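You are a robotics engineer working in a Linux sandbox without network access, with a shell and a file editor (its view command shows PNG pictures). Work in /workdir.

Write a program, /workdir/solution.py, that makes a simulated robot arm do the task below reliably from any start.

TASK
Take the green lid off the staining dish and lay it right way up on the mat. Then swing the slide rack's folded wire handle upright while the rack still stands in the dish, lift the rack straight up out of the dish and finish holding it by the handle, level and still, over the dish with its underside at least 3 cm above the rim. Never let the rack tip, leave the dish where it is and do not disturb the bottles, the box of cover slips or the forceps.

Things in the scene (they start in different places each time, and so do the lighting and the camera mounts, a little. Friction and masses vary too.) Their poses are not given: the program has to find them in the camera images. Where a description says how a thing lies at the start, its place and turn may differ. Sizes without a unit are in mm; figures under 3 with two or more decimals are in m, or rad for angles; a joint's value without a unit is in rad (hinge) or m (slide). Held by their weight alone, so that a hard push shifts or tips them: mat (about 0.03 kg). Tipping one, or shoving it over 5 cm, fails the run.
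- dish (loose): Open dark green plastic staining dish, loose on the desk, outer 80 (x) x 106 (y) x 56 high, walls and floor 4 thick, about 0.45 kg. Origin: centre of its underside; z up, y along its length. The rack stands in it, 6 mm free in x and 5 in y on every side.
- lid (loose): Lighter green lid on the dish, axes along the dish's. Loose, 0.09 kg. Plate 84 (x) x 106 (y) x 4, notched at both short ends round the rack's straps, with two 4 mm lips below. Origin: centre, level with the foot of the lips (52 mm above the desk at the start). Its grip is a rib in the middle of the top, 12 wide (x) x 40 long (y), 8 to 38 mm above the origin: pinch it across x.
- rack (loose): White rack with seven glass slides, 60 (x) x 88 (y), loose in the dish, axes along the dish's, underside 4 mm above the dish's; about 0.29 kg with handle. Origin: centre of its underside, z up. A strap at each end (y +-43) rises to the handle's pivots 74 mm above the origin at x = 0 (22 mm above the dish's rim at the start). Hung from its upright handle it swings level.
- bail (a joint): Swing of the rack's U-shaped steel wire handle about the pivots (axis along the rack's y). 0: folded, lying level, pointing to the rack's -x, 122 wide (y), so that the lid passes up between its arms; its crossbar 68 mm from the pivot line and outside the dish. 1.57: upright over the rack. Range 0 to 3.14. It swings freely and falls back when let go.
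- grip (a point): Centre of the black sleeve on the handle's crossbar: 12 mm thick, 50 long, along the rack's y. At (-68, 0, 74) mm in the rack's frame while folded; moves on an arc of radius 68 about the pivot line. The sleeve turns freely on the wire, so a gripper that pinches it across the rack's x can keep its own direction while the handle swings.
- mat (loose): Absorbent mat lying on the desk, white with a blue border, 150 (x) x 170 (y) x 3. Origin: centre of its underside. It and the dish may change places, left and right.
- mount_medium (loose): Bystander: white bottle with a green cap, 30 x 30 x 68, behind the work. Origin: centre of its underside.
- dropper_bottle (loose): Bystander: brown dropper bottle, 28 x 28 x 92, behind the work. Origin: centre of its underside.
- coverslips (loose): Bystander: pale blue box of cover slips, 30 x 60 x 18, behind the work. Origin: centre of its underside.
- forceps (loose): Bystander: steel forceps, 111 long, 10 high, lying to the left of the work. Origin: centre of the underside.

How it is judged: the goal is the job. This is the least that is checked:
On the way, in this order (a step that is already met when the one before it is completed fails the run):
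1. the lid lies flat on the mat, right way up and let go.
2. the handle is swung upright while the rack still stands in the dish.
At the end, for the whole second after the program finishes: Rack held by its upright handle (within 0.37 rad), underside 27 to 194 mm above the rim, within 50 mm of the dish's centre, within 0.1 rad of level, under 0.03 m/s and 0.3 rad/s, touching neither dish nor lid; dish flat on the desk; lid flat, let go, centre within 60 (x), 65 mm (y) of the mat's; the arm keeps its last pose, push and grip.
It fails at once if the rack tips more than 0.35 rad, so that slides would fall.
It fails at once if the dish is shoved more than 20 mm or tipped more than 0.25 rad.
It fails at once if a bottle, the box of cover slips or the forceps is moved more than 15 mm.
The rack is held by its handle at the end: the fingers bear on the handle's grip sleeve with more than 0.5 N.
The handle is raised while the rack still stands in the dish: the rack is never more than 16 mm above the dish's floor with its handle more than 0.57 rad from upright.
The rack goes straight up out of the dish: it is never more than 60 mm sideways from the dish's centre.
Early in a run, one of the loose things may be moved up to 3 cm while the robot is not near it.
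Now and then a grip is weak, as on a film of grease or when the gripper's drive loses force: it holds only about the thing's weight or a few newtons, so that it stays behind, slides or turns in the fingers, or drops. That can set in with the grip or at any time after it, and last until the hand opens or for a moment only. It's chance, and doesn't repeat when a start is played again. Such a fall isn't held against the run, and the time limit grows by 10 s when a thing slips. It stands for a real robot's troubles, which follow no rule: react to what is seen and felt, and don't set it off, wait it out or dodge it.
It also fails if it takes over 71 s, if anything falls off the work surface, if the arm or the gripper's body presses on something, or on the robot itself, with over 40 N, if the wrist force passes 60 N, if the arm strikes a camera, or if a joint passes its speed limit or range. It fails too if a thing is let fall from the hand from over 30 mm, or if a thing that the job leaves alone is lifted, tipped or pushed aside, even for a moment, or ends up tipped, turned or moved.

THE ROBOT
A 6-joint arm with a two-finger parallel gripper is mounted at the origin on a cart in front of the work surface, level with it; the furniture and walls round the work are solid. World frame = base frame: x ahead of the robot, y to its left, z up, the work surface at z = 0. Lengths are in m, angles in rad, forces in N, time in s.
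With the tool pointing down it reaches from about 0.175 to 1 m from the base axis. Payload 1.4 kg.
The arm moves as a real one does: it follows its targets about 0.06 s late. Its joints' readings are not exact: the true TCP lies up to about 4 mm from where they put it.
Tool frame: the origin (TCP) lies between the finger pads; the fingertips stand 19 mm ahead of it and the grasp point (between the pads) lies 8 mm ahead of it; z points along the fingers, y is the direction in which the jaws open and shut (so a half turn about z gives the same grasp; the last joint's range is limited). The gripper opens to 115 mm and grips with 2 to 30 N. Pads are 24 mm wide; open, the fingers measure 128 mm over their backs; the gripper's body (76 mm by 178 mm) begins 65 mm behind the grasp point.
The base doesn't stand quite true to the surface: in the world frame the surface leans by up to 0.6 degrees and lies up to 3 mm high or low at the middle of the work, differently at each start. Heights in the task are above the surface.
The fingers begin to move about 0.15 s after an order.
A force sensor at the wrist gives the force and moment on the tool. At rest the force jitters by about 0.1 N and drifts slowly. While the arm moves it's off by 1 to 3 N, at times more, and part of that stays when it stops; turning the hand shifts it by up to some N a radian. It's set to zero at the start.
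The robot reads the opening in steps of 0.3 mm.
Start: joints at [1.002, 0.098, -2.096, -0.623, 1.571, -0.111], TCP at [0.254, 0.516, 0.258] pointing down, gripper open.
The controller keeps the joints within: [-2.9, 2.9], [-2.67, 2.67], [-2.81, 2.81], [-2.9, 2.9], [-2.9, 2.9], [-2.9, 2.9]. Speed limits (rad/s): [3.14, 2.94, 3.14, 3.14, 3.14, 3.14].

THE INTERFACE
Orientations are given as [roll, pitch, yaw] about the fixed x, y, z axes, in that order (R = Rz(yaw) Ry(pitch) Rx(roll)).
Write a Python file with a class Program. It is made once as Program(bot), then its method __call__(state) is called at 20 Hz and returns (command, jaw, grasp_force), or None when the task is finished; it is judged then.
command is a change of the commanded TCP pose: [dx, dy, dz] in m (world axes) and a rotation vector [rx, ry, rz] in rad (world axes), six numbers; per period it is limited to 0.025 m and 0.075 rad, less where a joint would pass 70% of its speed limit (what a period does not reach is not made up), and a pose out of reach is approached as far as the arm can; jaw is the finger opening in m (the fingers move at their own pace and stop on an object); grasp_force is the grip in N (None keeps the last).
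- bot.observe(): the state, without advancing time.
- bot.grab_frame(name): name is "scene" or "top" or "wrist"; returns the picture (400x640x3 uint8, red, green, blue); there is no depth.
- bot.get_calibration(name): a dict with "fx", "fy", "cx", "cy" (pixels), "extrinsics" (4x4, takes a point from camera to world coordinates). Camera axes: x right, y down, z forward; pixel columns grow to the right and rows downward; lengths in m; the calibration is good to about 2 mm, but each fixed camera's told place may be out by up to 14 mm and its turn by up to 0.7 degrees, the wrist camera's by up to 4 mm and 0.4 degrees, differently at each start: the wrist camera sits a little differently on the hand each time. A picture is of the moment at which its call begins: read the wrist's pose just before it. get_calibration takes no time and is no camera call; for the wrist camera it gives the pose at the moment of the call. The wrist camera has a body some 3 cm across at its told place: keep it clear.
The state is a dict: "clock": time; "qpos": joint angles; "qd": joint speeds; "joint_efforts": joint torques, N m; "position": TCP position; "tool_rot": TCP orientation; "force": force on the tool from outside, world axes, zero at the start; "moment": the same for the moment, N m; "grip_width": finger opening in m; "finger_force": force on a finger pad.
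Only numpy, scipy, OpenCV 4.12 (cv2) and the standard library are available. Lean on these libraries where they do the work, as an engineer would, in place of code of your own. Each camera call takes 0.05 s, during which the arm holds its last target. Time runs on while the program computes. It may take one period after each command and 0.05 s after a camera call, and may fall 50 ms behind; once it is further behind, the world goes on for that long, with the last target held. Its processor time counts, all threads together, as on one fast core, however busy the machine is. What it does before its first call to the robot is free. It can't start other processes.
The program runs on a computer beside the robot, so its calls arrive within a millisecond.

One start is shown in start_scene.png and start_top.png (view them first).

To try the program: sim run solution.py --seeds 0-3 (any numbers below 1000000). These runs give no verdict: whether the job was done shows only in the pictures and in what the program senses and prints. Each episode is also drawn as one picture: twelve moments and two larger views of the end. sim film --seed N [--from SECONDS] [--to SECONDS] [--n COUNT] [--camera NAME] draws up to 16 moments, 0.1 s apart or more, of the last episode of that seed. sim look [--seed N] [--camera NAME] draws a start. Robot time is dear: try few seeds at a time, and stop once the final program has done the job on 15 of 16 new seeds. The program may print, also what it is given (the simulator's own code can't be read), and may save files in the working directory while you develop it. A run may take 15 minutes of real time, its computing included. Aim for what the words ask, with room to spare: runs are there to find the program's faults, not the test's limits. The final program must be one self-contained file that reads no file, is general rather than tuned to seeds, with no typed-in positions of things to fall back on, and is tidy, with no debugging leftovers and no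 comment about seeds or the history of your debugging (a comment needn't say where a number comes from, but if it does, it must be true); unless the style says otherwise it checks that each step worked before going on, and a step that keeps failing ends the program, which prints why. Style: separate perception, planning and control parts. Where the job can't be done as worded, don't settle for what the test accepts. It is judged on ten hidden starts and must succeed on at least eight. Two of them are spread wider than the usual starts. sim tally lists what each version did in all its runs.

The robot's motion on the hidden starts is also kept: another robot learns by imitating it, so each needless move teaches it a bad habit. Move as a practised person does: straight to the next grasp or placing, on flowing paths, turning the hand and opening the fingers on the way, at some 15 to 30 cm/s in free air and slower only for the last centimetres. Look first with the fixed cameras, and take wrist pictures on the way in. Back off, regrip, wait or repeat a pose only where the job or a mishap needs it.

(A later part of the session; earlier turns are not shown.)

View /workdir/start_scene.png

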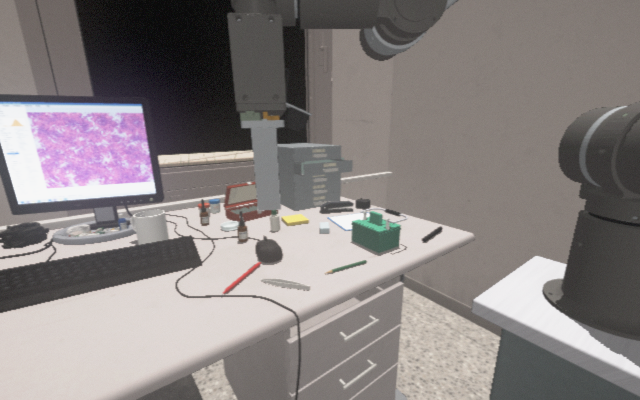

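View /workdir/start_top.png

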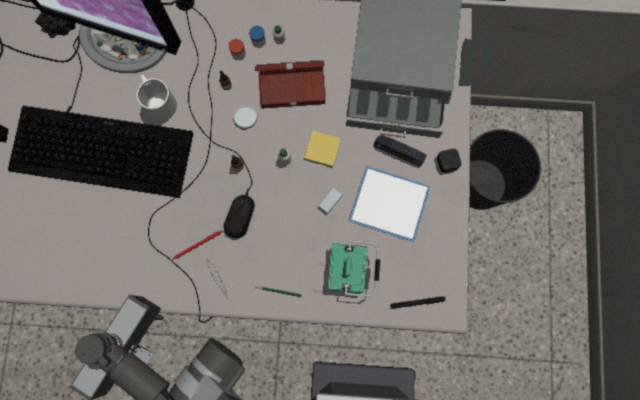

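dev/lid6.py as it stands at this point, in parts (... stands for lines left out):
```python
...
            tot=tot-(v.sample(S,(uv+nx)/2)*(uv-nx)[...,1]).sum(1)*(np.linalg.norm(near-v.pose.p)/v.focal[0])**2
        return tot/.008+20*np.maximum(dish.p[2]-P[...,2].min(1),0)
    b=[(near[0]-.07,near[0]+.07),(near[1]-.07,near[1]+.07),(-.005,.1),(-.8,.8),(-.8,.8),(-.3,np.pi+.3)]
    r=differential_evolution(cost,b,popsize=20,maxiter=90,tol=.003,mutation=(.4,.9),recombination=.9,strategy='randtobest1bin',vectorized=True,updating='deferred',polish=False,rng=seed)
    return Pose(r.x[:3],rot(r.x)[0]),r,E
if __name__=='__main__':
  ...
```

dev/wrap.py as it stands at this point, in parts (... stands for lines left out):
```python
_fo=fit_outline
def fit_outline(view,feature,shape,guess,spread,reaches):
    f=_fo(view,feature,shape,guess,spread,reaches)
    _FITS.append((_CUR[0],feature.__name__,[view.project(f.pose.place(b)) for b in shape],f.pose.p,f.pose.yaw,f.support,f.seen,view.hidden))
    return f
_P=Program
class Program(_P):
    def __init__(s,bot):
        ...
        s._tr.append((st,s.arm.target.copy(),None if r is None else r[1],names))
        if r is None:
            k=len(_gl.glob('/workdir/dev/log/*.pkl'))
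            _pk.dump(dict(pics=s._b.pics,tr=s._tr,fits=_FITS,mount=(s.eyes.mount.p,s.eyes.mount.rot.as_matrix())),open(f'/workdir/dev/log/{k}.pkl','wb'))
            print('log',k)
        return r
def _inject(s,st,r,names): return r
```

```bash
cd /workdir; cat > solution.py <<'E'
"""Take the lid off the staining dish, swing the rack's handle up and lift the rack out.

The top camera gives rough places. The wrist camera, calibrated against the finger pads, refines
them on the way in by fitting the things' outlines. The hand moves in overlapping smooth strokes.
Lengths are in m, angles in rad, forces in N.
"""
import itertools
from dataclasses import dataclass

import cv2
import numpy as np
from scipy.optimize import differential_evolution, least_squares
from scipy.spatial.transform import Rotation

cv2.setNumThreads(1)


class Failure(Exception):
    """The job cannot go on."""


class Mishap(Exception):
    """A step went wrong and can be tried again."""


# ======================================================================================
# Geometry of the things and of the hand
# ======================================================================================
UP = np.array([0.0, 0.0, 1.0])
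LEVEL = np.array([1.0, 1.0, 0.0])


def box(x, y, z):
    """Corners of a box, given its extent along each axis."""
    return np.array(list(itertools.product(x, y, z)), float)


def notched_outline():
    """Points round the edge of the lid's plate, notches included."""
    half = np.array([(0.042, -0.053), (0.042, 0.053), (0.0115, 0.053),
                     (0.0115, 0.038), (-0.0115, 0.038), (-0.0115, 0.053), (-0.042, 0.053)])
    points = np.vstack([np.linspace(a, b, int(np.linalg.norm(b - a) / 0.006) + 1, endpoint=False)
                        for a, b in zip(half, half[1:])])
    return np.c_[np.vstack([points, -points]), np.full(2 * len(points), 0.007)]


DISH = box((-0.040, 0.040), (-0.053, 0.053), (0.0, 0.056))
LID_PLATE = box((-0.042, 0.042), (-0.053, 0.053), (0.004, 0.008))
LID_OUTLINE = notched_outline()
LID_SEAT = 0.052                 # the lid's origin above the dish's while it is on
COVERED_DISH = [DISH, LID_PLATE + LID_SEAT * UP]
RIB_TOP = 0.038
MAT_TOP = 0.003
MAT = box((-0.075, 0.075), (-0.085, 0.085), (MAT_TOP,))
MAT_WHITE = box((-0.069, 0.069), (-0.079, 0.079), (MAT_TOP,))
SLIDES = box((-0.020, 0.020), (-0.032, 0.032), (0.040,))    # white from above in the open dish
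PIVOT_HEIGHT = 0.078             # above the desk
BAIL_RADIUS = 0.068
FOLDED, UPRIGHT = 0.0, np.pi / 2
DISH_AND_HANDLE = box((-0.074, 0.040), (-0.063, 0.063), (0.0,))
SLEEVE_RADIUS, SLEEVE_END = 0.006, 0.025
SLEEVE = np.array([(SLEEVE_RADIUS * np.cos(a), y, SLEEVE_RADIUS * np.sin(a))
                   for a in np.arange(16) * np.pi / 8 for y in (-SLEEVE_END, SLEEVE_END)])
PINCHED_WIDTH = 0.012            # rib and sleeve alike
FINGERTIP = 0.019


def pad_corners(opening):
    """The black rubber of both pads, in the tool frame."""
    return [box((-0.0108, 0.0108), (s * (opening / 2 - 0.0001), s * (opening / 2 + 0.0028)),
                (-0.0295, 0.0169)) for s in (-1, 1)]


def hand_corners(opening):
    """Generous hulls round the parts of the hand that the wrist camera sees, in the tool frame."""
    parts = [box((-0.1, 0.0), (-0.15, 0.15), (-0.058, -0.057))]
    for s in (-1, 1):
        inner = s * (opening / 2 - 0.001)
        parts.append(np.vstack([box((-0.013, 0.013), (inner, inner + s * 0.009), (0.020,)),
                                box((-0.016, 0.016), (inner, inner + s * 0.018), (-0.055,))]))
        parts.append(box((-0.016, 0.016), (inner, inner + s * 0.050), (-0.066, -0.055)))
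    return parts


def leaning(tilt_x, tilt_y, yaw):
    """The rotation (or rotations) that turns by yaw and then leans about a level axis."""
    zero = np.zeros_like(yaw)
    return (Rotation.from_rotvec(np.stack([tilt_x, tilt_y, zero], axis=-1))
            * Rotation.from_rotvec(np.stack([zero, zero, yaw], axis=-1)))


@dataclass(frozen=True)
class Pose:
    """A rigid placement."""
    p: np.ndarray
    rot: Rotation

    @staticmethod
    def level(p, yaw):
        return Pose(np.array(p, float), Rotation.from_euler("z", yaw))

    @property
    def lean(self):
        """The smallest rotation that takes the vertical to the z axis."""
        return Rotation.align_vectors(self.axis(2), UP)[0]

    @property
    def yaw(self):
        x = (self.lean.inv() * self.rot).apply((1, 0, 0))
        return np.arctan2(x[1], x[0])

    def axis(self, i):
        return self.rot.as_matrix()[:, i]

    def place(self, points):
        return np.asarray(points) @ self.rot.as_matrix().T + self.p

    def local(self, points):
        return (np.asarray(points) - self.p) @ self.rot.as_matrix()

    def shifted(self, d):
        return Pose(self.p + d, self.rot)

    def nudged(self, d):
        """Shifted by d[:3] and turned about its origin by the rotation vector d[3:]."""
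        return Pose(self.p + d[:3], Rotation.from_rotvec(d[3:]) * self.rot)

    def half_turned(self):
        return Pose(self.p, self.rot * Rotation.from_euler("z", np.pi))


def sleeve_at(pivot, angle):
    """The sleeve's pose at a swing angle; pivot lies midway between the pivots, with the rack's axes."""
    return Pose(pivot.place(BAIL_RADIUS * np.array([-np.cos(angle), 0, np.sin(angle)])), pivot.rot)


def tool_pose(state):
    return Pose(np.array(state["position"]), Rotation.from_euler("xyz", state["tool_rot"]))


# ======================================================================================
# Perception
# ======================================================================================
def greenness(rgb):
    """About 1 on the lid and the dish, lit or in shadow, and 0 on what is not green."""
    r, g, b = rgb[..., 0], rgb[..., 1], rgb[..., 2]
    return np.clip(3.2 * np.minimum(g - r, 3 * (g - b)) / (g + r + 8), 0, 1)


def blueness(rgb):
    """About 1 on the mat's border and 0 on what is not blue."""
    r, g, b = rgb[..., 0], rgb[..., 1], rgb[..., 2]
    return np.clip(4.0 * np.minimum(b - r, 3 * (b - g)) / (b + r + 20), 0, 1)


def darkness(rgb):
    """About 1 on black rubber and 0 on the lit desk."""
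    return (13 - np.sqrt(np.maximum(rgb[..., 0], rgb[..., 1]) + 8)) / 9


def square(size):
    return np.ones((size, size), np.uint8)


def sample(layer, pixels, outside=0):
    """Values of a picture at a two-dimensional array of pixels."""
    xy = pixels.astype(np.float32)
    return cv2.remap(layer, xy[..., 0], xy[..., 1], cv2.INTER_LINEAR, borderValue=outside)


class View:
    """A picture, the camera that took it and the pixels that are known to be hidden."""

    def __init__(self, image, calibration, pose, tool):
        self.rgb = cv2.GaussianBlur(image.astype(np.float32), (3, 3), 0.7)
        self.focal = np.array([calibration["fx"], calibration["fy"]])
        self.centre = np.array([calibration["cx"], calibration["cy"]])
        self.pose, self.tool = pose, tool
        self.hidden = np.zeros(image.shape[:2], np.uint8)

    def project(self, points):
        q = self.pose.local(points)
        return q[..., :2] / np.maximum(q[..., 2:], 0.01) * self.focal + self.centre

    def rays(self, pixels):
        xy = (np.atleast_2d(pixels) - self.centre) / self.focal
        return self.pose.rot.apply(np.c_[xy, np.ones(len(xy))])

    def on_plane(self, pixels, height):
        """Where the rays through the pixels meet a level plane."""
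        rays = self.rays(pixels)
        return self.pose.p + rays * (height - self.pose.p[2]) / rays[:, 2:]

    def pixel_size(self, point):
        return np.linalg.norm(point - self.pose.p) / self.focal[0]

    def silhouette(self, bodies):
        """Mask of the pixels covered by convex bodies."""
        mask = np.zeros_like(self.hidden)
        for corners in bodies:
            hull = cv2.convexHull(np.round(self.project(corners) * 8).astype(np.int32))
            cv2.fillConvexPoly(mask, hull, 1, shift=3)
        return mask

    def hide(self, bodies):
        self.hidden |= self.silhouette(bodies)


@dataclass
class Fit:
    pose: Pose
    support: float               # share of the visible outline that lies on an edge
    seen: float                  # share of the outline that is visible


def outline_samples(view, bodies):
    """World points along the joint silhouette of convex bodies, and its outward normals in the picture."""
    points, normals = [], []
    for k, corners in enumerate(bodies):
        hull = cv2.convexHull(view.project(corners).astype(np.float32), returnPoints=False)[:, 0]
        a, b = corners[hull], corners[np.roll(hull, -1)]
        along = view.project(b) - view.project(a)
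        length = np.linalg.norm(along, axis=1) + 1e-9
        ends = np.cumsum(length)
        count = int(np.clip(ends[-1] / 2, 20, 120))
        arc = (np.arange(count) + 0.5) * ends[-1] / count
        edge = np.searchsorted(ends, arc)
        p = b[edge] + (a - b)[edge] * ((ends[edge] - arc) / length[edge])[:, None]
        n = (along[:, ::-1] * (1, -1) / length[:, None])[edge]
        others = view.silhouette(bodies[:k] + bodies[k + 1:])
        outermost = sample(others, (view.project(p) + n)[None])[0] == 0
        points.append(p[outermost])
        normals.append(n[outermost])
    return np.vstack(points), np.vstack(normals)


def find_edges(view, feature, pixels, normals, reach):
    """Where the feature falls most steeply along each normal; whether that is visible, and sharp."""
    steps = np.arange(-reach - 1.0, reach + 1.01, 0.25)
    lines = pixels[:, None] + normals[:, None] * steps[:, None]
    profile = feature(sample(view.rgb, lines))
    fall = profile[:, :-8] - profile[:, 8:]
    offset = steps[4:-4][fall.argmax(axis=1)]
    visible = sample(view.hidden, lines, outside=1).max(axis=1) == 0
    return pixels + normals * offset[:, None], visible, fall.max(axis=1) > 0.08


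def fit_outline(view, feature, shape, guess, spread, reaches):
    """Refine the pose of a shape (a list of convex bodies) until its outline lies on the edges.

    spread is the guess's uncertainty in three shifts and three turns; zero holds one fixed.
    reaches says how many pixels to look for the edges in each round.
    """
    axes = np.diag(spread)[np.array(spread) > 0]
    x = np.zeros(len(axes))
    prior = 0.3 * np.eye(len(x))
    for reach in reaches:
        pose = guess.nudged(x @ axes)
        points, normals = outline_samples(view, [pose.place(b) for b in shape])
        edges, visible, sharp = find_edges(view, feature, view.project(points), normals, reach)
        use = visible & sharp
        if use.sum() < 12:
            return Fit(guess, 0.0, visible.mean())
        points, normals, edges = pose.local(points[use]), normals[use], edges[use]

        def misfit(x):
            return ((view.project(guess.nudged(x @ axes).place(points)) - edges) * normals).sum(axis=1)

        now = misfit(x)
        slope = np.column_stack([(misfit(x + 0.01 * e) - now) / 0.01 for e in np.eye(len(x))])
        system, start = np.vstack([slope, prior]), np.r_[now, prior @ x]
        x = x + least_squares(lambda d: start + system @ d, np.zeros(len(x)), lambda d: system.copy(),
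                              loss="cauchy", f_scale=max(0.5, reach / 4), max_nfev=12).x
    return Fit(guess.nudged(x @ axes), np.sum(np.abs(misfit(x)) < 1.0) / visible.sum(), visible.mean())


def search(view, evidence, template, anchor, reach):
    """Slide a template over a map of evidence; the best level shift of the anchor point, and its score."""
    margin = int(reach / view.pixel_size(anchor)) + 1
    x, y, w, h = cv2.boundingRect((template != 0).astype(np.uint8))
    if w == 0:
        return np.zeros(3), 0.0
    evidence = np.pad(np.where(view.hidden, 0, evidence).astype(np.float32), margin)
    scores = cv2.matchTemplate(evidence[y:y + h + 2 * margin, x:x + w + 2 * margin],
                               template[y:y + h, x:x + w].astype(np.float32), cv2.TM_CCORR)
    rows, columns = np.ogrid[-margin:margin + 1, -margin:margin + 1]
    _, best, _, where = cv2.minMaxLoc(scores * (1 - 0.1 * np.hypot(rows, columns) / margin))
    return view.on_plane(view.project(anchor) + where - margin, anchor[2])[0] - anchor, best


def rimmed(mask, width):
    """Template that is +1 just inside a silhouette's edge and -1 just outside it."""
    kernel = square(2 * width + 1)
    return 2.0 * mask.astype(np.float32) - cv2.erode(mask, kernel) - cv2.dilate(mask, kernel)


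def best_rectangle(view, masks, height, corners, name):
    """Pose on the desk of the blob that, at the given height, is nearest in size to a box."""
    size = np.ptp(corners, axis=0)[:2]
    best, least = None, 0.03
    for mask in masks:
        for contour in cv2.findContours(mask, cv2.RETR_EXTERNAL, cv2.CHAIN_APPROX_SIMPLE)[0]:
            if cv2.arcLength(contour, True) > 60:
                points = view.on_plane(contour[:, 0], height)[:, :2]
                centre, sides, angle = cv2.minAreaRect((points * 1000).astype(np.float32))
                error = np.abs(np.sort(sides) / 1000 - size).max()
                if error < least:
                    yaw = np.radians(angle if sides[0] < sides[1] else angle + 90)
                    best, least = Pose.level(np.r_[centre, 0] / 1000, yaw), error
    if best is None:
        raise Failure(f"the {name} is not to be seen from above")
    return best


def survey(view):
    """Rough poses of the covered dish and of the mat, each to a half turn, from the top camera."""
    green = cv2.morphologyEx((greenness(view.rgb) > 0.4).astype(np.uint8), cv2.MORPH_OPEN, square(3))
    dish = best_rectangle(view, [green], LID_SEAT, LID_PLATE, "lid")
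    dish = fit_outline(view, greenness, COVERED_DISH, dish, (0.01, 0.01, 0, 0, 0, 0.1), (4, 2)).pose
    blue = blueness(view.rgb)
    borders = [cv2.morphologyEx((blue > level).astype(np.uint8), cv2.MORPH_CLOSE, square(5))
               for level in (0.2, 0.35, 0.5)]
    return dish, best_rectangle(view, borders, MAT_TOP, MAT, "mat")


def find_green(view, shape, guess, reach, height_spread):
    """Fit of the dish or the lid, standing level within reach of the guess."""
    bodies = [guess.place(b) for b in shape]
    shift, _ = search(view, 2 * greenness(view.rgb) - 1, rimmed(view.silhouette(bodies), 6),
                      bodies[-1].mean(axis=0), reach)
    return fit_outline(view, greenness, shape, guess.shifted(shift),
                       (0.01, 0.01, height_spread, 0, 0, 0.1), (8, 4, 2))


def find_mat(view, guess):
    """Pose of the mat from its border, or None if too little of that shows."""
    border = view.silhouette([guess.place(MAT)]) > view.silhouette([guess.place(MAT_WHITE)])
    shift, _ = search(view, blueness(view.rgb), border, guess.place(MAT).mean(axis=0), 0.05)
    fit = fit_outline(view, blueness, [MAT], guess.shifted(shift), (0.01, 0.01, 0, 0, 0, 0.05), (6, 4, 2))
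    return fit.pose if fit.support * fit.seen > 0.33 else None


def find_handle(view, dish, angles):
    """The pivots' pose, with the handle towards its -x, and which of the swing angles it is at."""
    dark = darkness(view.rgb) * (1 - greenness(view.rgb)) - 0.5
    found = []
    for side, angle in itertools.product((dish, dish.half_turned()), angles):
        guess = sleeve_at(side.shifted(PIVOT_HEIGHT * UP), angle)
        mask = view.silhouette([guess.place(SLEEVE)])
        shift, score = search(view, dark, rimmed(mask, 4), guess.p, 0.016)
        found.append((score / max(mask.sum(), 1), guess.shifted(shift), angle))
    _, guess, angle = max(found, key=lambda f: f[0])
    fit = fit_outline(view, darkness, [SLEEVE], guess, (0.004, 0.004, 0, 0, 0, 0.05), (5, 3, 2))
    if fit.support < 0.4:
        raise Mishap("the handle's sleeve is not to be seen")
    return sleeve_at(fit.pose, angle + np.pi), angle


def lid_is_on(view, fit):
    """Whether a fit of the covered dish is good, with green and not slides in the middle."""
    middle = view.silhouette([fit.pose.place(SLIDES * LEVEL + (LID_SEAT + 0.008) * UP)]) > view.hidden
    return fit.support > 0.6 and middle.any() and np.mean(greenness(view.rgb[middle]) > 0.4) > 0.9


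def lid_evidence(view, dish):
    """Per pixel, from -1 to 1, how much it speaks for the lid: green that the open dish does not explain."""
    green = greenness(view.rgb) > 0.5
    walls = cv2.dilate(view.silhouette([dish.place(DISH)]), square(3)) > view.silhouette([dish.place(SLIDES)])
    brightness = view.rgb[..., 1]
    lit = np.percentile(brightness[green], 90) if green.any() else 255
    lighter_than_dish = np.clip(1.5 * (brightness / lit - 0.5), -0.6, 0.6)
    evidence = np.where(green, np.where(walls, lighter_than_dish, 1), -1)
    return np.where(view.hidden, 0, evidence).astype(np.float32)


def spot_fallen_lid(view, dish):
    """Rough place of a lid that has been dropped."""
    _, best, _, where = cv2.minMaxLoc(cv2.blur(lid_evidence(view, dish), (55, 55)))
    if best < 0.1:
        raise Mishap("the lid is not to be seen")
    return view.on_plane(where, dish.p[2] + LID_SEAT / 2)[0]


def find_fallen_lid(views, dish, near):
    """Pose of a lid that may lie askew: its outline encloses the most evidence in all the views."""
    row_sums, edge_maps = [], []
    for view in views:
        row_sums.append(np.cumsum(lid_evidence(view, dish), axis=1))
        shade = np.log(view.rgb[..., 1] + 10)
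        slope = np.hypot(cv2.Sobel(shade, cv2.CV_32F, 1, 0), cv2.Sobel(shade, cv2.CV_32F, 0, 1))
        edge_maps.append(np.where(view.hidden, 0, cv2.GaussianBlur(np.minimum(slope, 1), (5, 5), 1)))

    def cost(x):
        x = x.reshape(6, -1)
        points = LID_OUTLINE @ leaning(*x[3:]).as_matrix().transpose(0, 2, 1) + x[:3].T[:, None]
        total = 0.2 * np.maximum(dish.p[2] - points[..., 2].min(axis=1), 0)
        for view, sums, edges in zip(views, row_sums, edge_maps):
            a = np.clip(view.project(points), 0, np.array(sums.shape[::-1]) - 1)
            b = np.roll(a, -1, axis=1)
            enclosed = (sample(sums, (a + b) / 2) * (a - b)[..., 1]).sum(axis=1)    # Green's theorem
            total -= enclosed * view.pixel_size(near) ** 2 + 0.002 * sample(edges, a).mean(axis=1)
        return total

    bounds = [(near[0] - 0.07, near[0] + 0.07), (near[1] - 0.07, near[1] + 0.07), (-0.008, 0.10),
              (-0.9, 0.9), (-0.9, 0.9), (-0.3, np.pi + 0.3)]
    tries = [differential_evolution(cost, bounds, strategy="randtobest1bin", popsize=20, maxiter=90, tol=0.002,
                                    recombination=0.9, vectorized=True, updating="deferred", polish=False, rng=k)
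             for k in range(3)]
    x = min(tries, key=lambda t: t.fun).x
    return Pose(x[:3], leaning(*x[3:]))


def sleeve_depth(view):
    """How far towards the fingertips the held sleeve sits, from the end that shows beyond the pads."""
    top = [(SLEEVE_END, y, 0.002) for y in np.linspace(-0.004, 0.004, 9)]
    pixels = view.project(view.tool.place(top))
    edges, _, _ = find_edges(view, darkness, pixels, np.tile((0.0, -1.0), (len(top), 1)), 12)
    camera, rays = view.tool.local(view.pose.p), view.tool.rot.inv().apply(view.rays(edges))
    return np.median(camera[2] + rays[:, 2] * (SLEEVE_END - camera[0]) / rays[:, 0]) + SLEEVE_RADIUS


def rack_motion(before, after):
    """How far the hanging rack has moved between two wrist pictures."""
    slides = box((-0.010, 0.034), (-0.024, 0.024), (0.110,))
    points = before.tool.place(slides)
    x, y, w, h = cv2.boundingRect(before.silhouette([points]))
    a, b = (v.rgb[y:y + h, x:x + w, 1].copy() for v in (before, after))
    shift, _ = cv2.phaseCorrelate(a, b, cv2.createHanningWindow((w, h), cv2.CV_32F))
    return np.hypot(*shift) * before.pixel_size(points.mean(axis=0))


class Eyes:
    """Takes the pictures."""

    def __init__(self, bot):
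        self.bot = bot
        self.mount = None        # the wrist camera's pose in the tool frame

    def _take(self, name):
        state, calibration = self.bot.observe(), self.bot.get_calibration(name)
        told = np.array(calibration["extrinsics"])
        pose = Pose(told[:3, 3], Rotation.from_matrix(told[:3, :3]))
        return View(self.bot.grab_frame(name), calibration, pose, tool_pose(state)), state["grip_width"]

    def top(self):
        return self._take("top")[0]

    def calibrate_wrist(self):
        """Find how the wrist camera sits on the hand from where it sees the finger pads."""
        view, opening = self._take("wrist")
        fit = fit_outline(view, darkness, pad_corners(opening), view.tool,
                          (0.002,) * 3 + (0.003,) * 3, (10, 6, 3, 2))
        tool = fit.pose if fit.support > 0.5 else view.tool
        self.mount = Pose(tool.local(view.pose.p), tool.rot.inv() * view.pose.rot)

    def wrist(self):
        view, opening = self._take("wrist")
        view.pose = Pose(view.tool.place(self.mount.p), view.tool.rot * self.mount.rot)
        view.hide([view.tool.place(part) for part in hand_corners(opening)])
        return view


# ======================================================================================
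# Planning. A hand target is [x, y, z, tilt x, tilt y, yaw].
# ======================================================================================
OPENING = 0.042                  # of the jaws on the way to the rib or the sleeve
RIB_GRASP = 0.036                # TCP above the lid's origin
SLEEVE_GRASP = 0.004             # TCP above the sleeve's axis
HOVER = 0.140                    # TCP above the desk when it passes over the dish
LID_CLEAR = 0.104                # lid's origin above the desk when it passes over the rack's straps
RACK_RISE = 0.112                # puts the rack's underside 6 cm above the rim
SWING_SLACK = 0.0007             # the swing ends this much high, so as not to press on the rack


def hand_rotation(target):
    return leaning(*target[3:]) * Rotation.from_euler("x", np.pi)


def easy_yaw(yaw, *places):
    """The hand's yaw, limited so that a further quarter turn keeps the last joint in range at the places."""
    bearings = [np.arctan2(p[1], p[0]) for p in places]
    return np.clip(yaw, max(bearings) - 0.95, min(bearings) + 0.95)


def pinch_target(thing, height, yaw_near):
    """Hand over a thing's origin with the jaws across its x, by the smaller turn from yaw_near."""
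    yaw = yaw_near + (thing.yaw - yaw_near) % np.pi - np.pi / 2
    return np.r_[thing.p + height * thing.axis(2), thing.lean.as_rotvec()[:2], yaw]


def at_height(target, z):
    return np.r_[target[:2], z, target[3:]]


def viewpoint(point, height, yaw, aside=0.0):
    """Upright hand from which the wrist camera sees a point clear of the fingers."""
    return np.r_[Pose.level(point, yaw).place((-0.020, aside, height)), 0, 0, yaw]


def footprint_gap(lid, pivot):
    """Gap, seen from above, between a level lid and the dish with its folded handle."""
    a, b = lid.place(LID_PLATE), pivot.place(DISH_AND_HANDLE)
    normals = [s * pose.axis(i) for pose in (lid, pivot) for i in (0, 1) for s in (-1, 1)]
    return max((a @ n).min() - (b @ n).max() for n in normals)


def lid_rest(mat, lid, pivot):
    """Where to lay the lid, unturned: in the middle of the mat, or a little further from a close dish."""
    rest = Pose.level(mat.p + MAT_TOP * UP, lid.yaw)
    away = (mat.p - pivot.p) * LEVEL
    spare = np.clip(0.020 - footprint_gap(rest, pivot), 0, 0.020)
    return rest.shifted(spare * away / np.linalg.norm(away))


def lid_lift(lid, rest, pivot, desk):
    """The displacement that frees the lid for the way to its rest; a leaning lid is drawn out uphill."""
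    gaps = [footprint_gap(Pose.level(p, lid.yaw), pivot) for p in np.linspace(lid.p, rest.p, 8)]
    if lid.p[2] - desk < 0.015 and min(gaps) > min(gaps[0], 0) - 0.002:
        return 0.025 * UP
    return max(desk + LID_CLEAR - lid.p[2], 0.040) * UP - 0.05 * lid.axis(2) * LEVEL


def lies_on_mat(lid, mat, margin):
    """Whether the lid is flat with its centre at least a margin inside the mat's edge."""
    x, y, z = np.abs(mat.local(lid.p) - MAT_TOP * UP)
    return z < 0.008 and lid.lean.magnitude() < 0.1 and np.all((x, y) < MAT.max(axis=0)[:2] - margin)


def swing_path(pivot, start):
    """Displacement of the hand, as a function of 0..1, that swings the handle upright."""
    def path(u):
        moved = sleeve_at(pivot, start + u * (UPRIGHT - start)).p - sleeve_at(pivot, start).p
        return np.r_[moved + u * u * SWING_SLACK * UP, 0, 0, 0]
    return path


# ======================================================================================
# Control
# ======================================================================================
PERIOD = 0.05
TURN_SPEED = 0.9
LID_GRIP, SLEEVE_GRIP = 15.0, 25.0


@dataclass
class Stroke:
    """A smooth displacement along a path: the speed ramps up, stays level and ramps down."""
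    path: callable
    cruise: float                # the time it would take at full speed
    ramp: float
    time: float = 0.0

    @property
    def displacement(self):
        def run_up(t):
            u = min(max(t / self.ramp, 0), 1)
            return self.ramp * (u ** 3 - u ** 4 / 2) + max(t - self.ramp, 0)
        return self.path((run_up(self.time) - run_up(self.time - self.cruise)) / self.cruise)

    @property
    def time_left(self):
        return self.cruise + self.ramp - self.time


class Arm:
    """Moves the hand by overlapping strokes, so that one move flows into the next.

    The methods that take time are generators of commands.
    """

    def __init__(self, state):
        self.state = state
        self.target = np.r_[state["position"], 0, 0, state["tool_rot"][2]]
        self.sent = tool_pose(state)
        self.velocity = np.zeros(6)
        self.strokes = []
        self.jaw, self.force = state["grip_width"], LID_GRIP

    @property
    def goal(self):
        """Where the strokes under way will end."""
        return self.target + sum(s.path(1.0) - s.displacement for s in self.strokes)

    @property
    def time_left(self):
        return max((s.time_left for s in self.strokes), default=0.0)

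    @property
    def level_distance_left(self):
        return np.linalg.norm((self.goal - self.target)[:2])

    @property
    def push(self):
        """Upward force on the hand."""
        return self.state["force"][2]

    @property
    def grip_is_firm(self):
        return abs(self.state["grip_width"] - PINCHED_WIDTH) < 0.003 and self.state["finger_force"] > 0.4 * self.force

    def follow(self, path, cruise, ramp):
        self.strokes.append(Stroke(path, max(cruise, ramp), ramp))

    def move_by(self, delta, speed=0.28, ramp=0.35):
        delta = np.r_[delta, np.zeros(6 - len(delta))]
        cruise = max(np.linalg.norm(delta[:3]) / speed, np.linalg.norm(delta[3:]) / TURN_SPEED)
        self.follow(lambda u: u * delta, cruise, ramp)

    def move_to(self, goal, **pace):
        self.move_by(goal - self.goal, **pace)

    def brake(self, ramp=0.2):
        """Give up the strokes under way and come smoothly to rest."""
        run = self.velocity * ramp
        self.strokes = [Stroke(lambda u: u * run, ramp, ramp, time=ramp)]

    def halt(self):
        """Stay where the hand is now, as on touching something."""
        self.strokes, self.velocity = [], np.zeros(6)
        self.target = np.r_[self.state["position"], self.target[3:]]

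    def step(self, periods=1.0):
        """The next command. Whatever passes the limits of one period is sent with the next."""
        delta = np.zeros(6)
        for stroke in self.strokes:
            delta -= stroke.displacement
            stroke.time += periods * PERIOD
            delta += stroke.displacement
        self.strokes = [s for s in self.strokes if s.time_left > 1e-6]
        self.target, self.velocity = self.target + delta, delta / (periods * PERIOD)
        shift = self.target[:3] - self.sent.p
        turn = (hand_rotation(self.target) * self.sent.rot.inv()).as_rotvec()
        command = np.r_[shift, turn] / max(1, np.linalg.norm(shift) / 0.024, np.linalg.norm(turn) / 0.072)
        self.sent = self.sent.nudged(command)
        return command, self.jaw, self.force

    def in_passing(self, take):
        """Take a picture on the move: the commands before and after it share the period that it costs."""
        yield self.step(1.5)
        view = take()
        yield self.step(1.5)
        return view

    def until(self, done, watch=lambda: None):
        """Go on until done() or until the strokes have run out; watch() may raise a Mishap."""
        while self.strokes and not done():
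            yield self.step()
            watch()

    def finish(self, watch=lambda: None):
        yield from self.until(lambda: False, watch)

    def wait(self, seconds, done=lambda: False, watch=lambda: None):
        for _ in range(round(seconds / PERIOD)):
            if done():
                return
            yield self.step()
            watch()

    def home_in(self, grasp):
        """Correct a descent under way; a large correction is made before going any lower."""
        if np.linalg.norm((grasp - self.goal)[:2]) > 0.010:
            self.brake(0.15)
            self.move_to(at_height(grasp, self.goal[2]), ramp=0.2)
            yield from self.until(lambda: self.level_distance_left < 0.006)
            self.move_to(grasp, speed=0.12)
        else:
            self.move_to(grasp, ramp=0.15)

    def pinch(self, force):
        """Close the fingers as the hand arrives."""
        free = self.push

        def check_clear():
            if self.push > free + 7.0:
                self.halt()
                raise Mishap("the fingers ran into something")

        yield from self.until(lambda: self.time_left < 0.25, check_clear)
        self.jaw, self.force = 0.0, force
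        yield from self.finish(check_clear)
        yield from self.wait(0.7, lambda: self.grip_is_firm)
        if not self.grip_is_firm:
            raise Mishap("the fingers got no firm hold")

    def check_hold(self):
        if self.state["grip_width"] < PINCHED_WIDTH - 0.004:
            raise Mishap("it slipped out of the fingers")

    def set_down(self, target, margin):
        """Lower what is held to a margin above the target, then slowly on until it is felt to land."""
        self.move_to(at_height(target, target[2] + margin), speed=0.2, ramp=0.45)
        yield from self.until(lambda: self.time_left < 0.3, self.check_hold)
        self.move_by(-(margin + 0.006) * UP, speed=0.014, ramp=0.15)
        free = self.push
        yield from self.until(lambda: self.push > free + 2.0, self.check_hold)
        self.halt()

    def release(self, opening=OPENING):
        self.jaw = opening
        yield from self.wait(0.6, lambda: self.state["grip_width"] > PINCHED_WIDTH + 0.002)


# ======================================================================================
# The job
# ======================================================================================
class Program:
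    TRIES = 4

    def __init__(self, bot):
        self.eyes = Eyes(bot)
        self.arm = Arm(bot.observe())
        self.surveyed_dish, self.surveyed_mat = survey(self.eyes.top())
        self.eyes.calibrate_wrist()
        self.dish, self.mat = self.surveyed_dish, self.surveyed_mat
        self.lid = self.dish.shifted(LID_SEAT * UP)
        self.pivot, self.swing = None, FOLDED
        self.yaw = pinch_target(self.lid, 0, easy_yaw(self.arm.target[5], self.dish.p, self.mat.p))[5]
        self.steps = self.job()

    def __call__(self, state):
        self.arm.state = state
        try:
            return next(self.steps, None)
        except Failure as why:
            print(f"Stopped: {why}.")
            return None

    @property
    def desk(self):
        return self.dish.p[2]

    def job(self):
        yield from self.persist("laying the lid on the mat", self.move_lid, self.move_lid_again)
        yield from self.persist("lifting the rack", self.take_rack, self.take_rack_again)
        print("Done: the lid lies on the mat and the rack hangs by its handle over the dish.")

    def persist(self, name, first, again):
        for attempt in [first] + [again] * (self.TRIES - 1):
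            try:
                return (yield from attempt())
            except Mishap as why:
                print(f"At {self.arm.state['clock']:.1f} s, while {name}: {why}.")
                self.arm.brake()
        yield from self.arm.finish()
        raise Failure(f"{name} went wrong {self.TRIES} times")

    def back_off(self, point, height):
        """After a mishap: let go, rise clear and picture a point."""
        arm = self.arm
        yield from arm.release()
        goal = viewpoint(point, height, self.yaw)
        arm.move_by(max(goal[2] - arm.goal[2], 0) * UP, speed=0.2)
        yield from arm.until(lambda: arm.target[2] > goal[2] - 0.02)
        arm.move_to(goal)
        yield from arm.finish()
        return self.eyes.wrist()

    # ---- The lid ----
    def move_lid(self):
        arm = self.arm
        arm.jaw = OPENING
        arm.move_to(at_height(pinch_target(self.lid, 0, self.yaw), HOVER + 0.04), speed=0.3, ramp=0.45)
        yield from arm.until(lambda: arm.level_distance_left < 0.10)
        view = yield from arm.in_passing(self.eyes.wrist)
        self.see_covered_dish(view, 0.07)
        grasp = pinch_target(self.lid, RIB_GRASP, self.yaw)
        arm.move_to(at_height(grasp, arm.goal[2]), ramp=0.2)
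        arm.move_to(grasp, speed=0.15, ramp=0.45)
        yield arm.step()
        self.mat = find_mat(view, self.mat) or self.mat
        yield from arm.until(lambda: arm.target[2] < grasp[2] + 0.072)
        view = yield from arm.in_passing(self.eyes.wrist)
        self.see_covered_dish(view, 0.04)
        yield from arm.home_in(pinch_target(self.lid, RIB_GRASP, self.yaw))
        yield arm.step()
        self.pivot, _ = find_handle(view, self.dish, (FOLDED,))
        yield from arm.pinch(LID_GRIP)
        yield from self.lay_lid()

    def move_lid_again(self):
        arm = self.arm
        close = np.linalg.norm((arm.goal[:3] - self.dish.p)[:2]) < 0.03
        view = yield from self.back_off((arm.goal[:3] * LEVEL + self.dish.p) / 2, 0.17 if close else 0.24)
        if self.pivot is None or lid_is_on(view, find_green(view, COVERED_DISH, self.dish, 0.01, 0.003)):
            self.see_covered_dish(view, 0.07)
            self.pivot, _ = find_handle(view, self.dish, (FOLDED,))
            grasp = pinch_target(self.lid, RIB_GRASP, self.yaw)
            arm.move_to(at_height(grasp, arm.goal[2]), ramp=0.25)
            yield from arm.until(lambda: arm.level_distance_left < 0.015)
            arm.move_to(grasp, speed=0.15, ramp=0.4)
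        else:
            views = yield from self.study_fallen_lid(view)
            if lies_on_mat(self.lid, self.mat, 0.055):
                return
            yield from self.reach_fallen_lid(views)
        yield from arm.pinch(LID_GRIP)
        yield from self.lay_lid()

    def see_covered_dish(self, view, reach):
        fit = find_green(view, COVERED_DISH, self.dish, reach, 0.003)
        if fit.support < 0.5:
            raise Mishap("the covered dish is not to be seen")
        self.dish, self.lid = fit.pose, fit.pose.shifted(LID_SEAT * UP)
        self.mat = self.mat.shifted((self.desk - self.mat.p[2]) * UP)

    def study_fallen_lid(self, view):
        """Find a dropped lid's pose from pictures on both sides of it."""
        arm = self.arm
        self.mat = find_mat(view, self.mat) or self.mat
        near = spot_fallen_lid(view, self.dish)
        stations = [viewpoint(near, 0.17, self.yaw, aside) for aside in (-0.06, 0.06)]
        views = []
        for station in sorted(stations, key=lambda s: np.linalg.norm(s - arm.goal)):
            arm.move_to(station)
            yield from arm.finish()
            views.append(self.eyes.wrist())
        self.lid = find_fallen_lid(views, self.dish, near)
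        return views

    def reach_fallen_lid(self, views):
        arm = self.arm
        level = Pose.level(self.lid.p, self.lid.yaw)
        if self.lid.p[2] - self.desk > 0.018 and footprint_gap(level, self.pivot) > 0.005:
            raise Failure("the lid has fallen upside down, and this program cannot turn it over")
        yaw = easy_yaw(self.yaw, self.lid.p, self.mat.p)
        arm.move_to(pinch_target(self.lid, RIB_GRASP + 0.07, yaw), speed=0.2)
        yield from arm.finish()
        self.lid = find_fallen_lid(views + [self.eyes.wrist()], self.dish, self.lid.p)
        arm.move_to(pinch_target(self.lid, RIB_GRASP + 0.07, arm.goal[5]), ramp=0.2)
        yield from arm.until(lambda: arm.time_left < 0.2)
        arm.move_to(pinch_target(self.lid, RIB_GRASP, arm.goal[5]), speed=0.1, ramp=0.4)

    def lay_lid(self):
        """Carry the pinched lid to the mat, let it go and start upwards."""
        arm, watch = self.arm, self.arm.check_hold
        start = arm.goal

        def lid_under(hand):
            return Pose.level(hand[:3] - RIB_GRASP * UP, self.lid.yaw)

        def over_rest():
            return at_height(pinch_target(rest, 0, start[5]), arm.goal[2])

        rest = lid_rest(self.mat, self.lid, self.pivot)
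        lift = lid_lift(self.lid, rest, self.pivot, self.desk)
        arm.move_by(lift, speed=0.15, ramp=0.3)
        yield from arm.until(lambda: arm.target[2] - start[2] > lift[2] - 0.018, watch)
        if self.lid.lean.magnitude() > 0.15:
            arm.move_by(np.r_[0, 0, 0, -start[3:5], 0], ramp=0.25)
            yield from arm.until(lambda: arm.time_left < 0.25, watch)
        arm.move_to(over_rest(), ramp=0.4)
        yield from arm.until(lambda: arm.level_distance_left < 0.13, watch)
        view = yield from arm.in_passing(self.eyes.wrist)
        held = find_green(view, [LID_PLATE], lid_under(view.tool.p), 0.004, 0.01)
        sag = np.clip(view.tool.p[2] - held.pose.p[2] - RIB_GRASP, 0, 0.02) if held.support > 0.5 else 0.0
        view.hide([held.pose.place(LID_PLATE * 1.06)])
        yield from self.update_mat(view)
        rest = lid_rest(self.mat, self.lid, self.pivot)
        arm.move_to(over_rest())
        yield from arm.until(lambda: footprint_gap(lid_under(arm.target), self.pivot) > 0
                             and arm.level_distance_left < 2 * (arm.goal[2] - RIB_GRASP - rest.p[2]), watch)
        yield from arm.set_down(pinch_target(rest, RIB_GRASP, start[5]), 0.007 + sag)
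        yield from arm.release()
        view = self.eyes.wrist()
        fit = find_green(view, [LID_PLATE], rest, 0.015, 0.005)
        self.lid = fit.pose
        if fit.support < 0.5 or not lies_on_mat(self.lid, self.mat, 0.035):
            raise Mishap("the lid does not lie flat on the mat")

    def update_mat(self, view):
        """The mat may have been moved. Where the hand hides it from the wrist camera, look from above."""
        mat = find_mat(view, self.mat)
        if mat is None:
            view = yield from self.arm.in_passing(self.eyes.top)
            seen = find_mat(view, self.surveyed_mat)
            if seen and np.linalg.norm(seen.p - self.surveyed_mat.p) > 0.008:
                mat = seen.shifted(self.dish.p - self.surveyed_dish.p)
        self.mat = mat or self.mat

    # ---- The rack ----
    def take_rack(self):
        arm = self.arm
        grasp = self.sleeve_grasp()
        cruise = max(grasp[2] + 0.055, self.desk + HOVER)
        arm.move_to(at_height(arm.goal, cruise), speed=0.25, ramp=0.3)
        yield from arm.until(lambda: arm.target[2] > self.lid.p[2] + RIB_TOP + FINGERTIP)
        arm.move_to(at_height(grasp, cruise))
        yield from arm.until(lambda: arm.level_distance_left < 0.03 and abs(arm.target[5] - grasp[5]) < 0.1)
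        arm.move_to(grasp, speed=0.14, ramp=0.4)
        yield arm.step()
        view = yield from arm.in_passing(self.eyes.wrist)
        self.see_handle(view, (self.swing,))
        yield from arm.home_in(self.sleeve_grasp())
        yield from arm.pinch(SLEEVE_GRIP)
        if self.swing != UPRIGHT:
            arm.follow(swing_path(self.pivot, self.swing), 0.9, 0.45)
            yield from arm.finish(arm.check_hold)
        yield from self.lift_rack()

    def take_rack_again(self):
        view = yield from self.back_off(self.dish.p, 0.21)
        self.see_handle(view, (FOLDED, UPRIGHT))
        yield from self.take_rack()

    def sleeve_grasp(self):
        return pinch_target(sleeve_at(self.pivot, self.swing), SLEEVE_GRASP, self.yaw)

    def see_handle(self, view, angles):
        fit = find_green(view, [DISH], self.dish, 0.04, 0)
        if fit.support < 0.35:
            raise Mishap("the open dish is not to be seen")
        self.dish = fit.pose
        self.pivot, self.swing = find_handle(view, self.dish, angles)

    def lift_rack(self):
        """Lift the rack by its upright handle. If the hold weakens, stand it down and grip afresh."""
        arm = self.arm
        standing = arm.goal
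        for _ in range(self.TRIES):
            if arm.grip_is_firm:
                arm.move_by(RACK_RISE * UP, speed=0.15, ramp=0.55)
                yield from arm.until(lambda: not arm.grip_is_firm, arm.check_hold)
            if arm.grip_is_firm and (yield from self.rack_hangs_safely()):
                return
            print(f"At {arm.state['clock']:.1f} s the hold on the handle is weak: gripping it afresh.")
            arm.brake()
            view = yield from arm.in_passing(self.eyes.wrist)
            slid = np.clip(sleeve_depth(view) - SLEEVE_GRASP, 0, 0.015)
            yield from arm.set_down(standing, min(0.006 + slid, max(arm.goal[2] - standing[2], 0)))
            yield from arm.release(2 * PINCHED_WIDTH)
            arm.move_to(standing, ramp=0.25)
            yield from arm.wait(0.2)
            yield from arm.pinch(SLEEVE_GRIP)
        raise Failure("the handle keeps slipping in the fingers")

    def rack_hangs_safely(self):
        """Watch the lifted rack until it is still; False if the sleeve is sliding out of the pads."""
        arm = self.arm
        view = self.eyes.wrist()
        first, calm = sleeve_depth(view), 0
        for _ in range(60):
            yield from arm.wait(PERIOD, watch=arm.check_hold)
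            before, view = view, self.eyes.wrist()
            depth = sleeve_depth(view)
            if not arm.grip_is_firm or depth > SLEEVE_GRASP + 0.007 or depth > first + 0.002:
                return False
            calm = calm + 1 if rack_motion(before, view) < 0.0005 else 0
            if calm == 2:
                return True
        raise Failure("the lifted rack does not come to rest")
E
python3 - <<'E'
s=open('/workdir/solution.py').read()
a=s.index("        self.surveyed_dish, self.surveyed_mat = survey"); b=s.index("        self.steps = self.job()")
s=s[:a]+'''        self.surveyed_dish = self.surveyed_mat = None    # as the top camera saw them at the start
        self.dish = self.lid = self.mat = self.pivot = None
        self.swing = FOLDED
        self.yaw = None                                  # of the hand when its jaws are across the dish
'''+s[b:]
s=s.replace('''    def job(self):
''','''    def job(self):
        self.dish, self.mat = self.surveyed_dish, self.surveyed_mat = survey(self.eyes.top())
        self.eyes.calibrate_wrist()
        self.lid = self.dish.shifted(LID_SEAT * UP)
        self.yaw = pinch_target(self.lid, 0, easy_yaw(self.arm.target[5], self.dish.p, self.mat.p))[5]
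''')
open('/workdir/solution.py','w').write(s)
w=open('/workdir/dev/wrap.py').read()
w=w.replace("f.pose.yaw,","np.arctan2(*f.pose.axis(0)[1::-1]),").replace("_P=Program",'''_ffl=find_fallen_lid
def find_fallen_lid(views,dish,near):
    p=_ffl(views,dish,near); print('  fallen',p.p*1000,np.degrees(p.lean.as_rotvec()[:2]),np.degrees(p.yaw))
    for k,v in enumerate(views): _FITS.append((v.idx,'fallen',[v.project(p.place(LID_PLATE)),v.project(p.place(box((-.006,.006),(-.02,.02),(.038,))))],p.p,p.yaw,0,0,v.hidden))
    return p
_vi=View.__init__
def _vin(s,*a): _vi(s,*a); s.idx=_CUR[0]
View.__init__=_vin
_sd=sleeve_depth; _rm=rack_motion; _END=[]
def sleeve_depth(v): d=_sd(v); _END.append('d%.1f'%(d*1000)); return d
def rack_motion(a,b): d=_rm(a,b); _END.append('m%.2f'%(d*1000)); return d
_P=Program''').replace("print('log',k)","print('log',k,' '.join(_END[-12:]))")
open('/workdir/dev/wrap.py','w').write(w)
E
cat > dev/off.py <<'E'
import sys,pickle,time; sys.path.insert(0,'/workdir')
from solution import *
np.set_printoptions(precision=1,suppress=True,linewidth=170)
def load(k): return pickle.load(open(f'/workdir/dev/log/{k}.pkl','rb'))
def mk(d,i):
    n,st,c,im=d['pics'][i]; tool=tool_pose(st); m=Pose(d['mount'][0],Rotation.from_matrix(d['mount'][1]))
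    if n!='wrist':
        E=c['extrinsics']; return View(im,c,Pose(E[:3,3],Rotation.from_matrix(E[:3,:3])),tool)
    v=View(im,c,Pose(tool.place(m.p),tool.rot*m.rot),tool); v.hide([tool.place(p) for p in hand_corners(st['grip_width'])]); return v
E
cd dev; python3 - <<'E'
from off import *
for k in range(0,9):
    d=load(k); V=[mk(d,i) for i in range(-5,0)]
    t=time.process_time(); dd,mm=survey(mk(d,0)); t=time.process_time()-t
    print(k,np.array([sleeve_depth(v) for v in V])*1000,np.round([rack_motion(a,b)*1000 for a,b in zip(V,V[1:])],2).tolist(),dd.p*1000,mm.p*1000,round(t,3))
E
```

```bash
cd /workdir; rm pics/look_*; for s in $(seq 100 199); do sim look --seed $s --camera top >/dev/null; done; ls pics | grep -c look; cd dev; python3 - <<'E'
from off import *
import glob
d=load(0); n,st,c,_=d['pics'][0]; E=c['extrinsics']
R=[];bad=[]
for f in sorted(glob.glob('../pics/look_*'),key=lambda f:int(f.split('_')[-1][:-4])):
    im=cv2.imread(f)[...,::-1]; v=View(im,c,Pose(E[:3,3],Rotation.from_matrix(E[:3,:3])),None)
    try:
        dd,mm=survey(v); m2=find_mat(v,mm)
        R.append((f,dd.p[:2]*1000,mm.p[:2]*1000,np.linalg.norm(dd.p-mm.p)*1000,-1 if m2 is None else np.linalg.norm(m2.p-mm.p)*1000))
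    except Failure as e: print(f,e)
print(len(R)); 
for j in (1,2): a=np.array([r[j] for r in R]); print(a.min(0),a.max(0))
print(np.sort([r[3] for r in R])); print(np.sort([r[4] for r in R]))
sel=sorted(R,key=lambda r:r[3])[:4]+sorted(R,key=lambda r:-r[1][0])[:4]+sorted(R,key=lambda r:r[2][1]-r[2][0])[:2]+sorted(R,key=lambda r:-r[1][1])[:2]
print([r[0] for r in sel])
im=[cv2.resize(cv2.imread(r[0])[60:340,180:520],None,fx=1.4,fy=1.4) for r in sel]
cv2.imwrite('../m.png',np.vstack([np.hstack(im[i:i+4]) for i in (0,4,8)]))
E
```

View /workdir/m.png

```text
0 [11.9 11.9 11.9 11.9 11.9] [0.04, 0.1, 0.08, 0.07] [595.3 144.3   0. ] [548.3 -46.1   0. ] 0.01
1 [9.8 9.8 9.8 9.8 9.8] [0.13, 0.07, 0.15, 0.16] [516.9 -57.    0. ] [513.1 205.1   0. ] 0.007
2 [7.3 7.3 7.3 7.3 7.3] [0.09, 0.02, 0.1, 0.14] [563.1 -20.9   0. ] [592.3 208.    0. ] 0.007
3 [9.1 9.1 9.1 9.1 9.1] [0.02, 0.15, 0.08, 0.12] [580.6  70.7   0. ] [596.3 225.1   0. ] 0.006
4 [9.9 9.9 9.9 9.9 9.9] [0.18, 0.24, 0.06, 0.02] [552.2 179.    0. ] [521.2  16.7   0. ] 0.008
5 [8. 8. 8. 8. 8.] [0.09, 0.09, 0.05, 0.07] [634.5 100.2   0. ] [480.7   7.    0. ] 0.007
6 [12.1 12.1 12.1 12.1 12.1] [0.13, 0.08, 0.07, 0.05] [ 500.1 -121.9    0. ] [592.  122.2   0. ] 0.009
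7 [8.4 8.4 8.4 8.4 8.4] [0.17, 0.18, 0.09, 0.03] [555. -85.   0.] [515.8 177.6   0. ] 0.009
8 [8.3 8.3 9.4 9.4 9.4] [0.03, 0.08, 0.05, 0.13] [537.4 224.    0. ] [540.5  -2.5   0. ] 0.007
```

```text
100
100
[ 417.4 -111. ] [673.3 269.9]
[474.  -67.2] [653.3 270.7]
[142.1 146.2 149.2 151.1 151.6 153.6 153.6 153.6 155.8 156.  156.8 157.9 158.7 159.7 159.9 160.9 161.7 166.9 167.3 167.5 167.6 168.9 170.5 171.5 175.9 177.6 178.4 179.1
 179.4 180.5 180.9 181.8 182.3 183.2 184.3 186.4 187.3 187.7 187.8 188.3 189.5 189.7 191.2 191.3 191.7 193.6 194.5 194.5 194.5 194.6 196.5 197.1 197.7 200.9 201.3 201.4
 202.  202.3 203.  204.2 204.2 209.5 209.7 211.1 215.  215.4 219.3 220.6 221.  222.2 224.4 228.  228.1 228.7 230.8 232.7 234.6 235.4 238.  238.3 243.9 244.9 247.  248.7
 248.9 249.6 252.9 255.4 268.5 268.7 269.3 273.  277.8 279.6 279.9 282.9 284.3 284.9 295.2 308.1]
[0.  0.  0.1 0.1 0.1 0.1 0.1 0.1 0.1 0.1 0.1 0.1 0.1 0.1 0.1 0.1 0.1 0.1 0.1 0.1 0.1 0.1 0.1 0.1 0.1 0.1 0.1 0.2 0.2 0.2 0.2 0.2 0.2 0.2 0.2 0.2 0.2 0.2 0.2 0.2 0.2 0.2
 0.2 0.2 0.2 0.2 0.2 0.2 0.2 0.2 0.2 0.2 0.2 0.2 0.2 0.3 0.3 0.3 0.3 0.3 0.3 0.3 0.3 0.3 0.4 0.4 0.4 0.4 0.4 0.4 0.4 0.4 0.5 0.5 0.5 0.5 0.5 0.6 0.7 0.7 0.7 0.8 0.8 0.8
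 0.9 1.1 1.1 1.2 1.3 1.5 1.5 1.6 1.6 1.6 1.6 1.8 1.8 1.9 2.1 2.2]
['../pics/look_90.png', '../pics/look_66.png', '../pics/look_59.png', '../pics/look_19.png', '../pics/look_105.png', '../pics/look_54.png', '../pics/look_46.png', '../pics/look_89.png', '../pics/look_53.png', '../pics/look_74.png', '../pics/look_112.png', '../pics/look_115.png']
```

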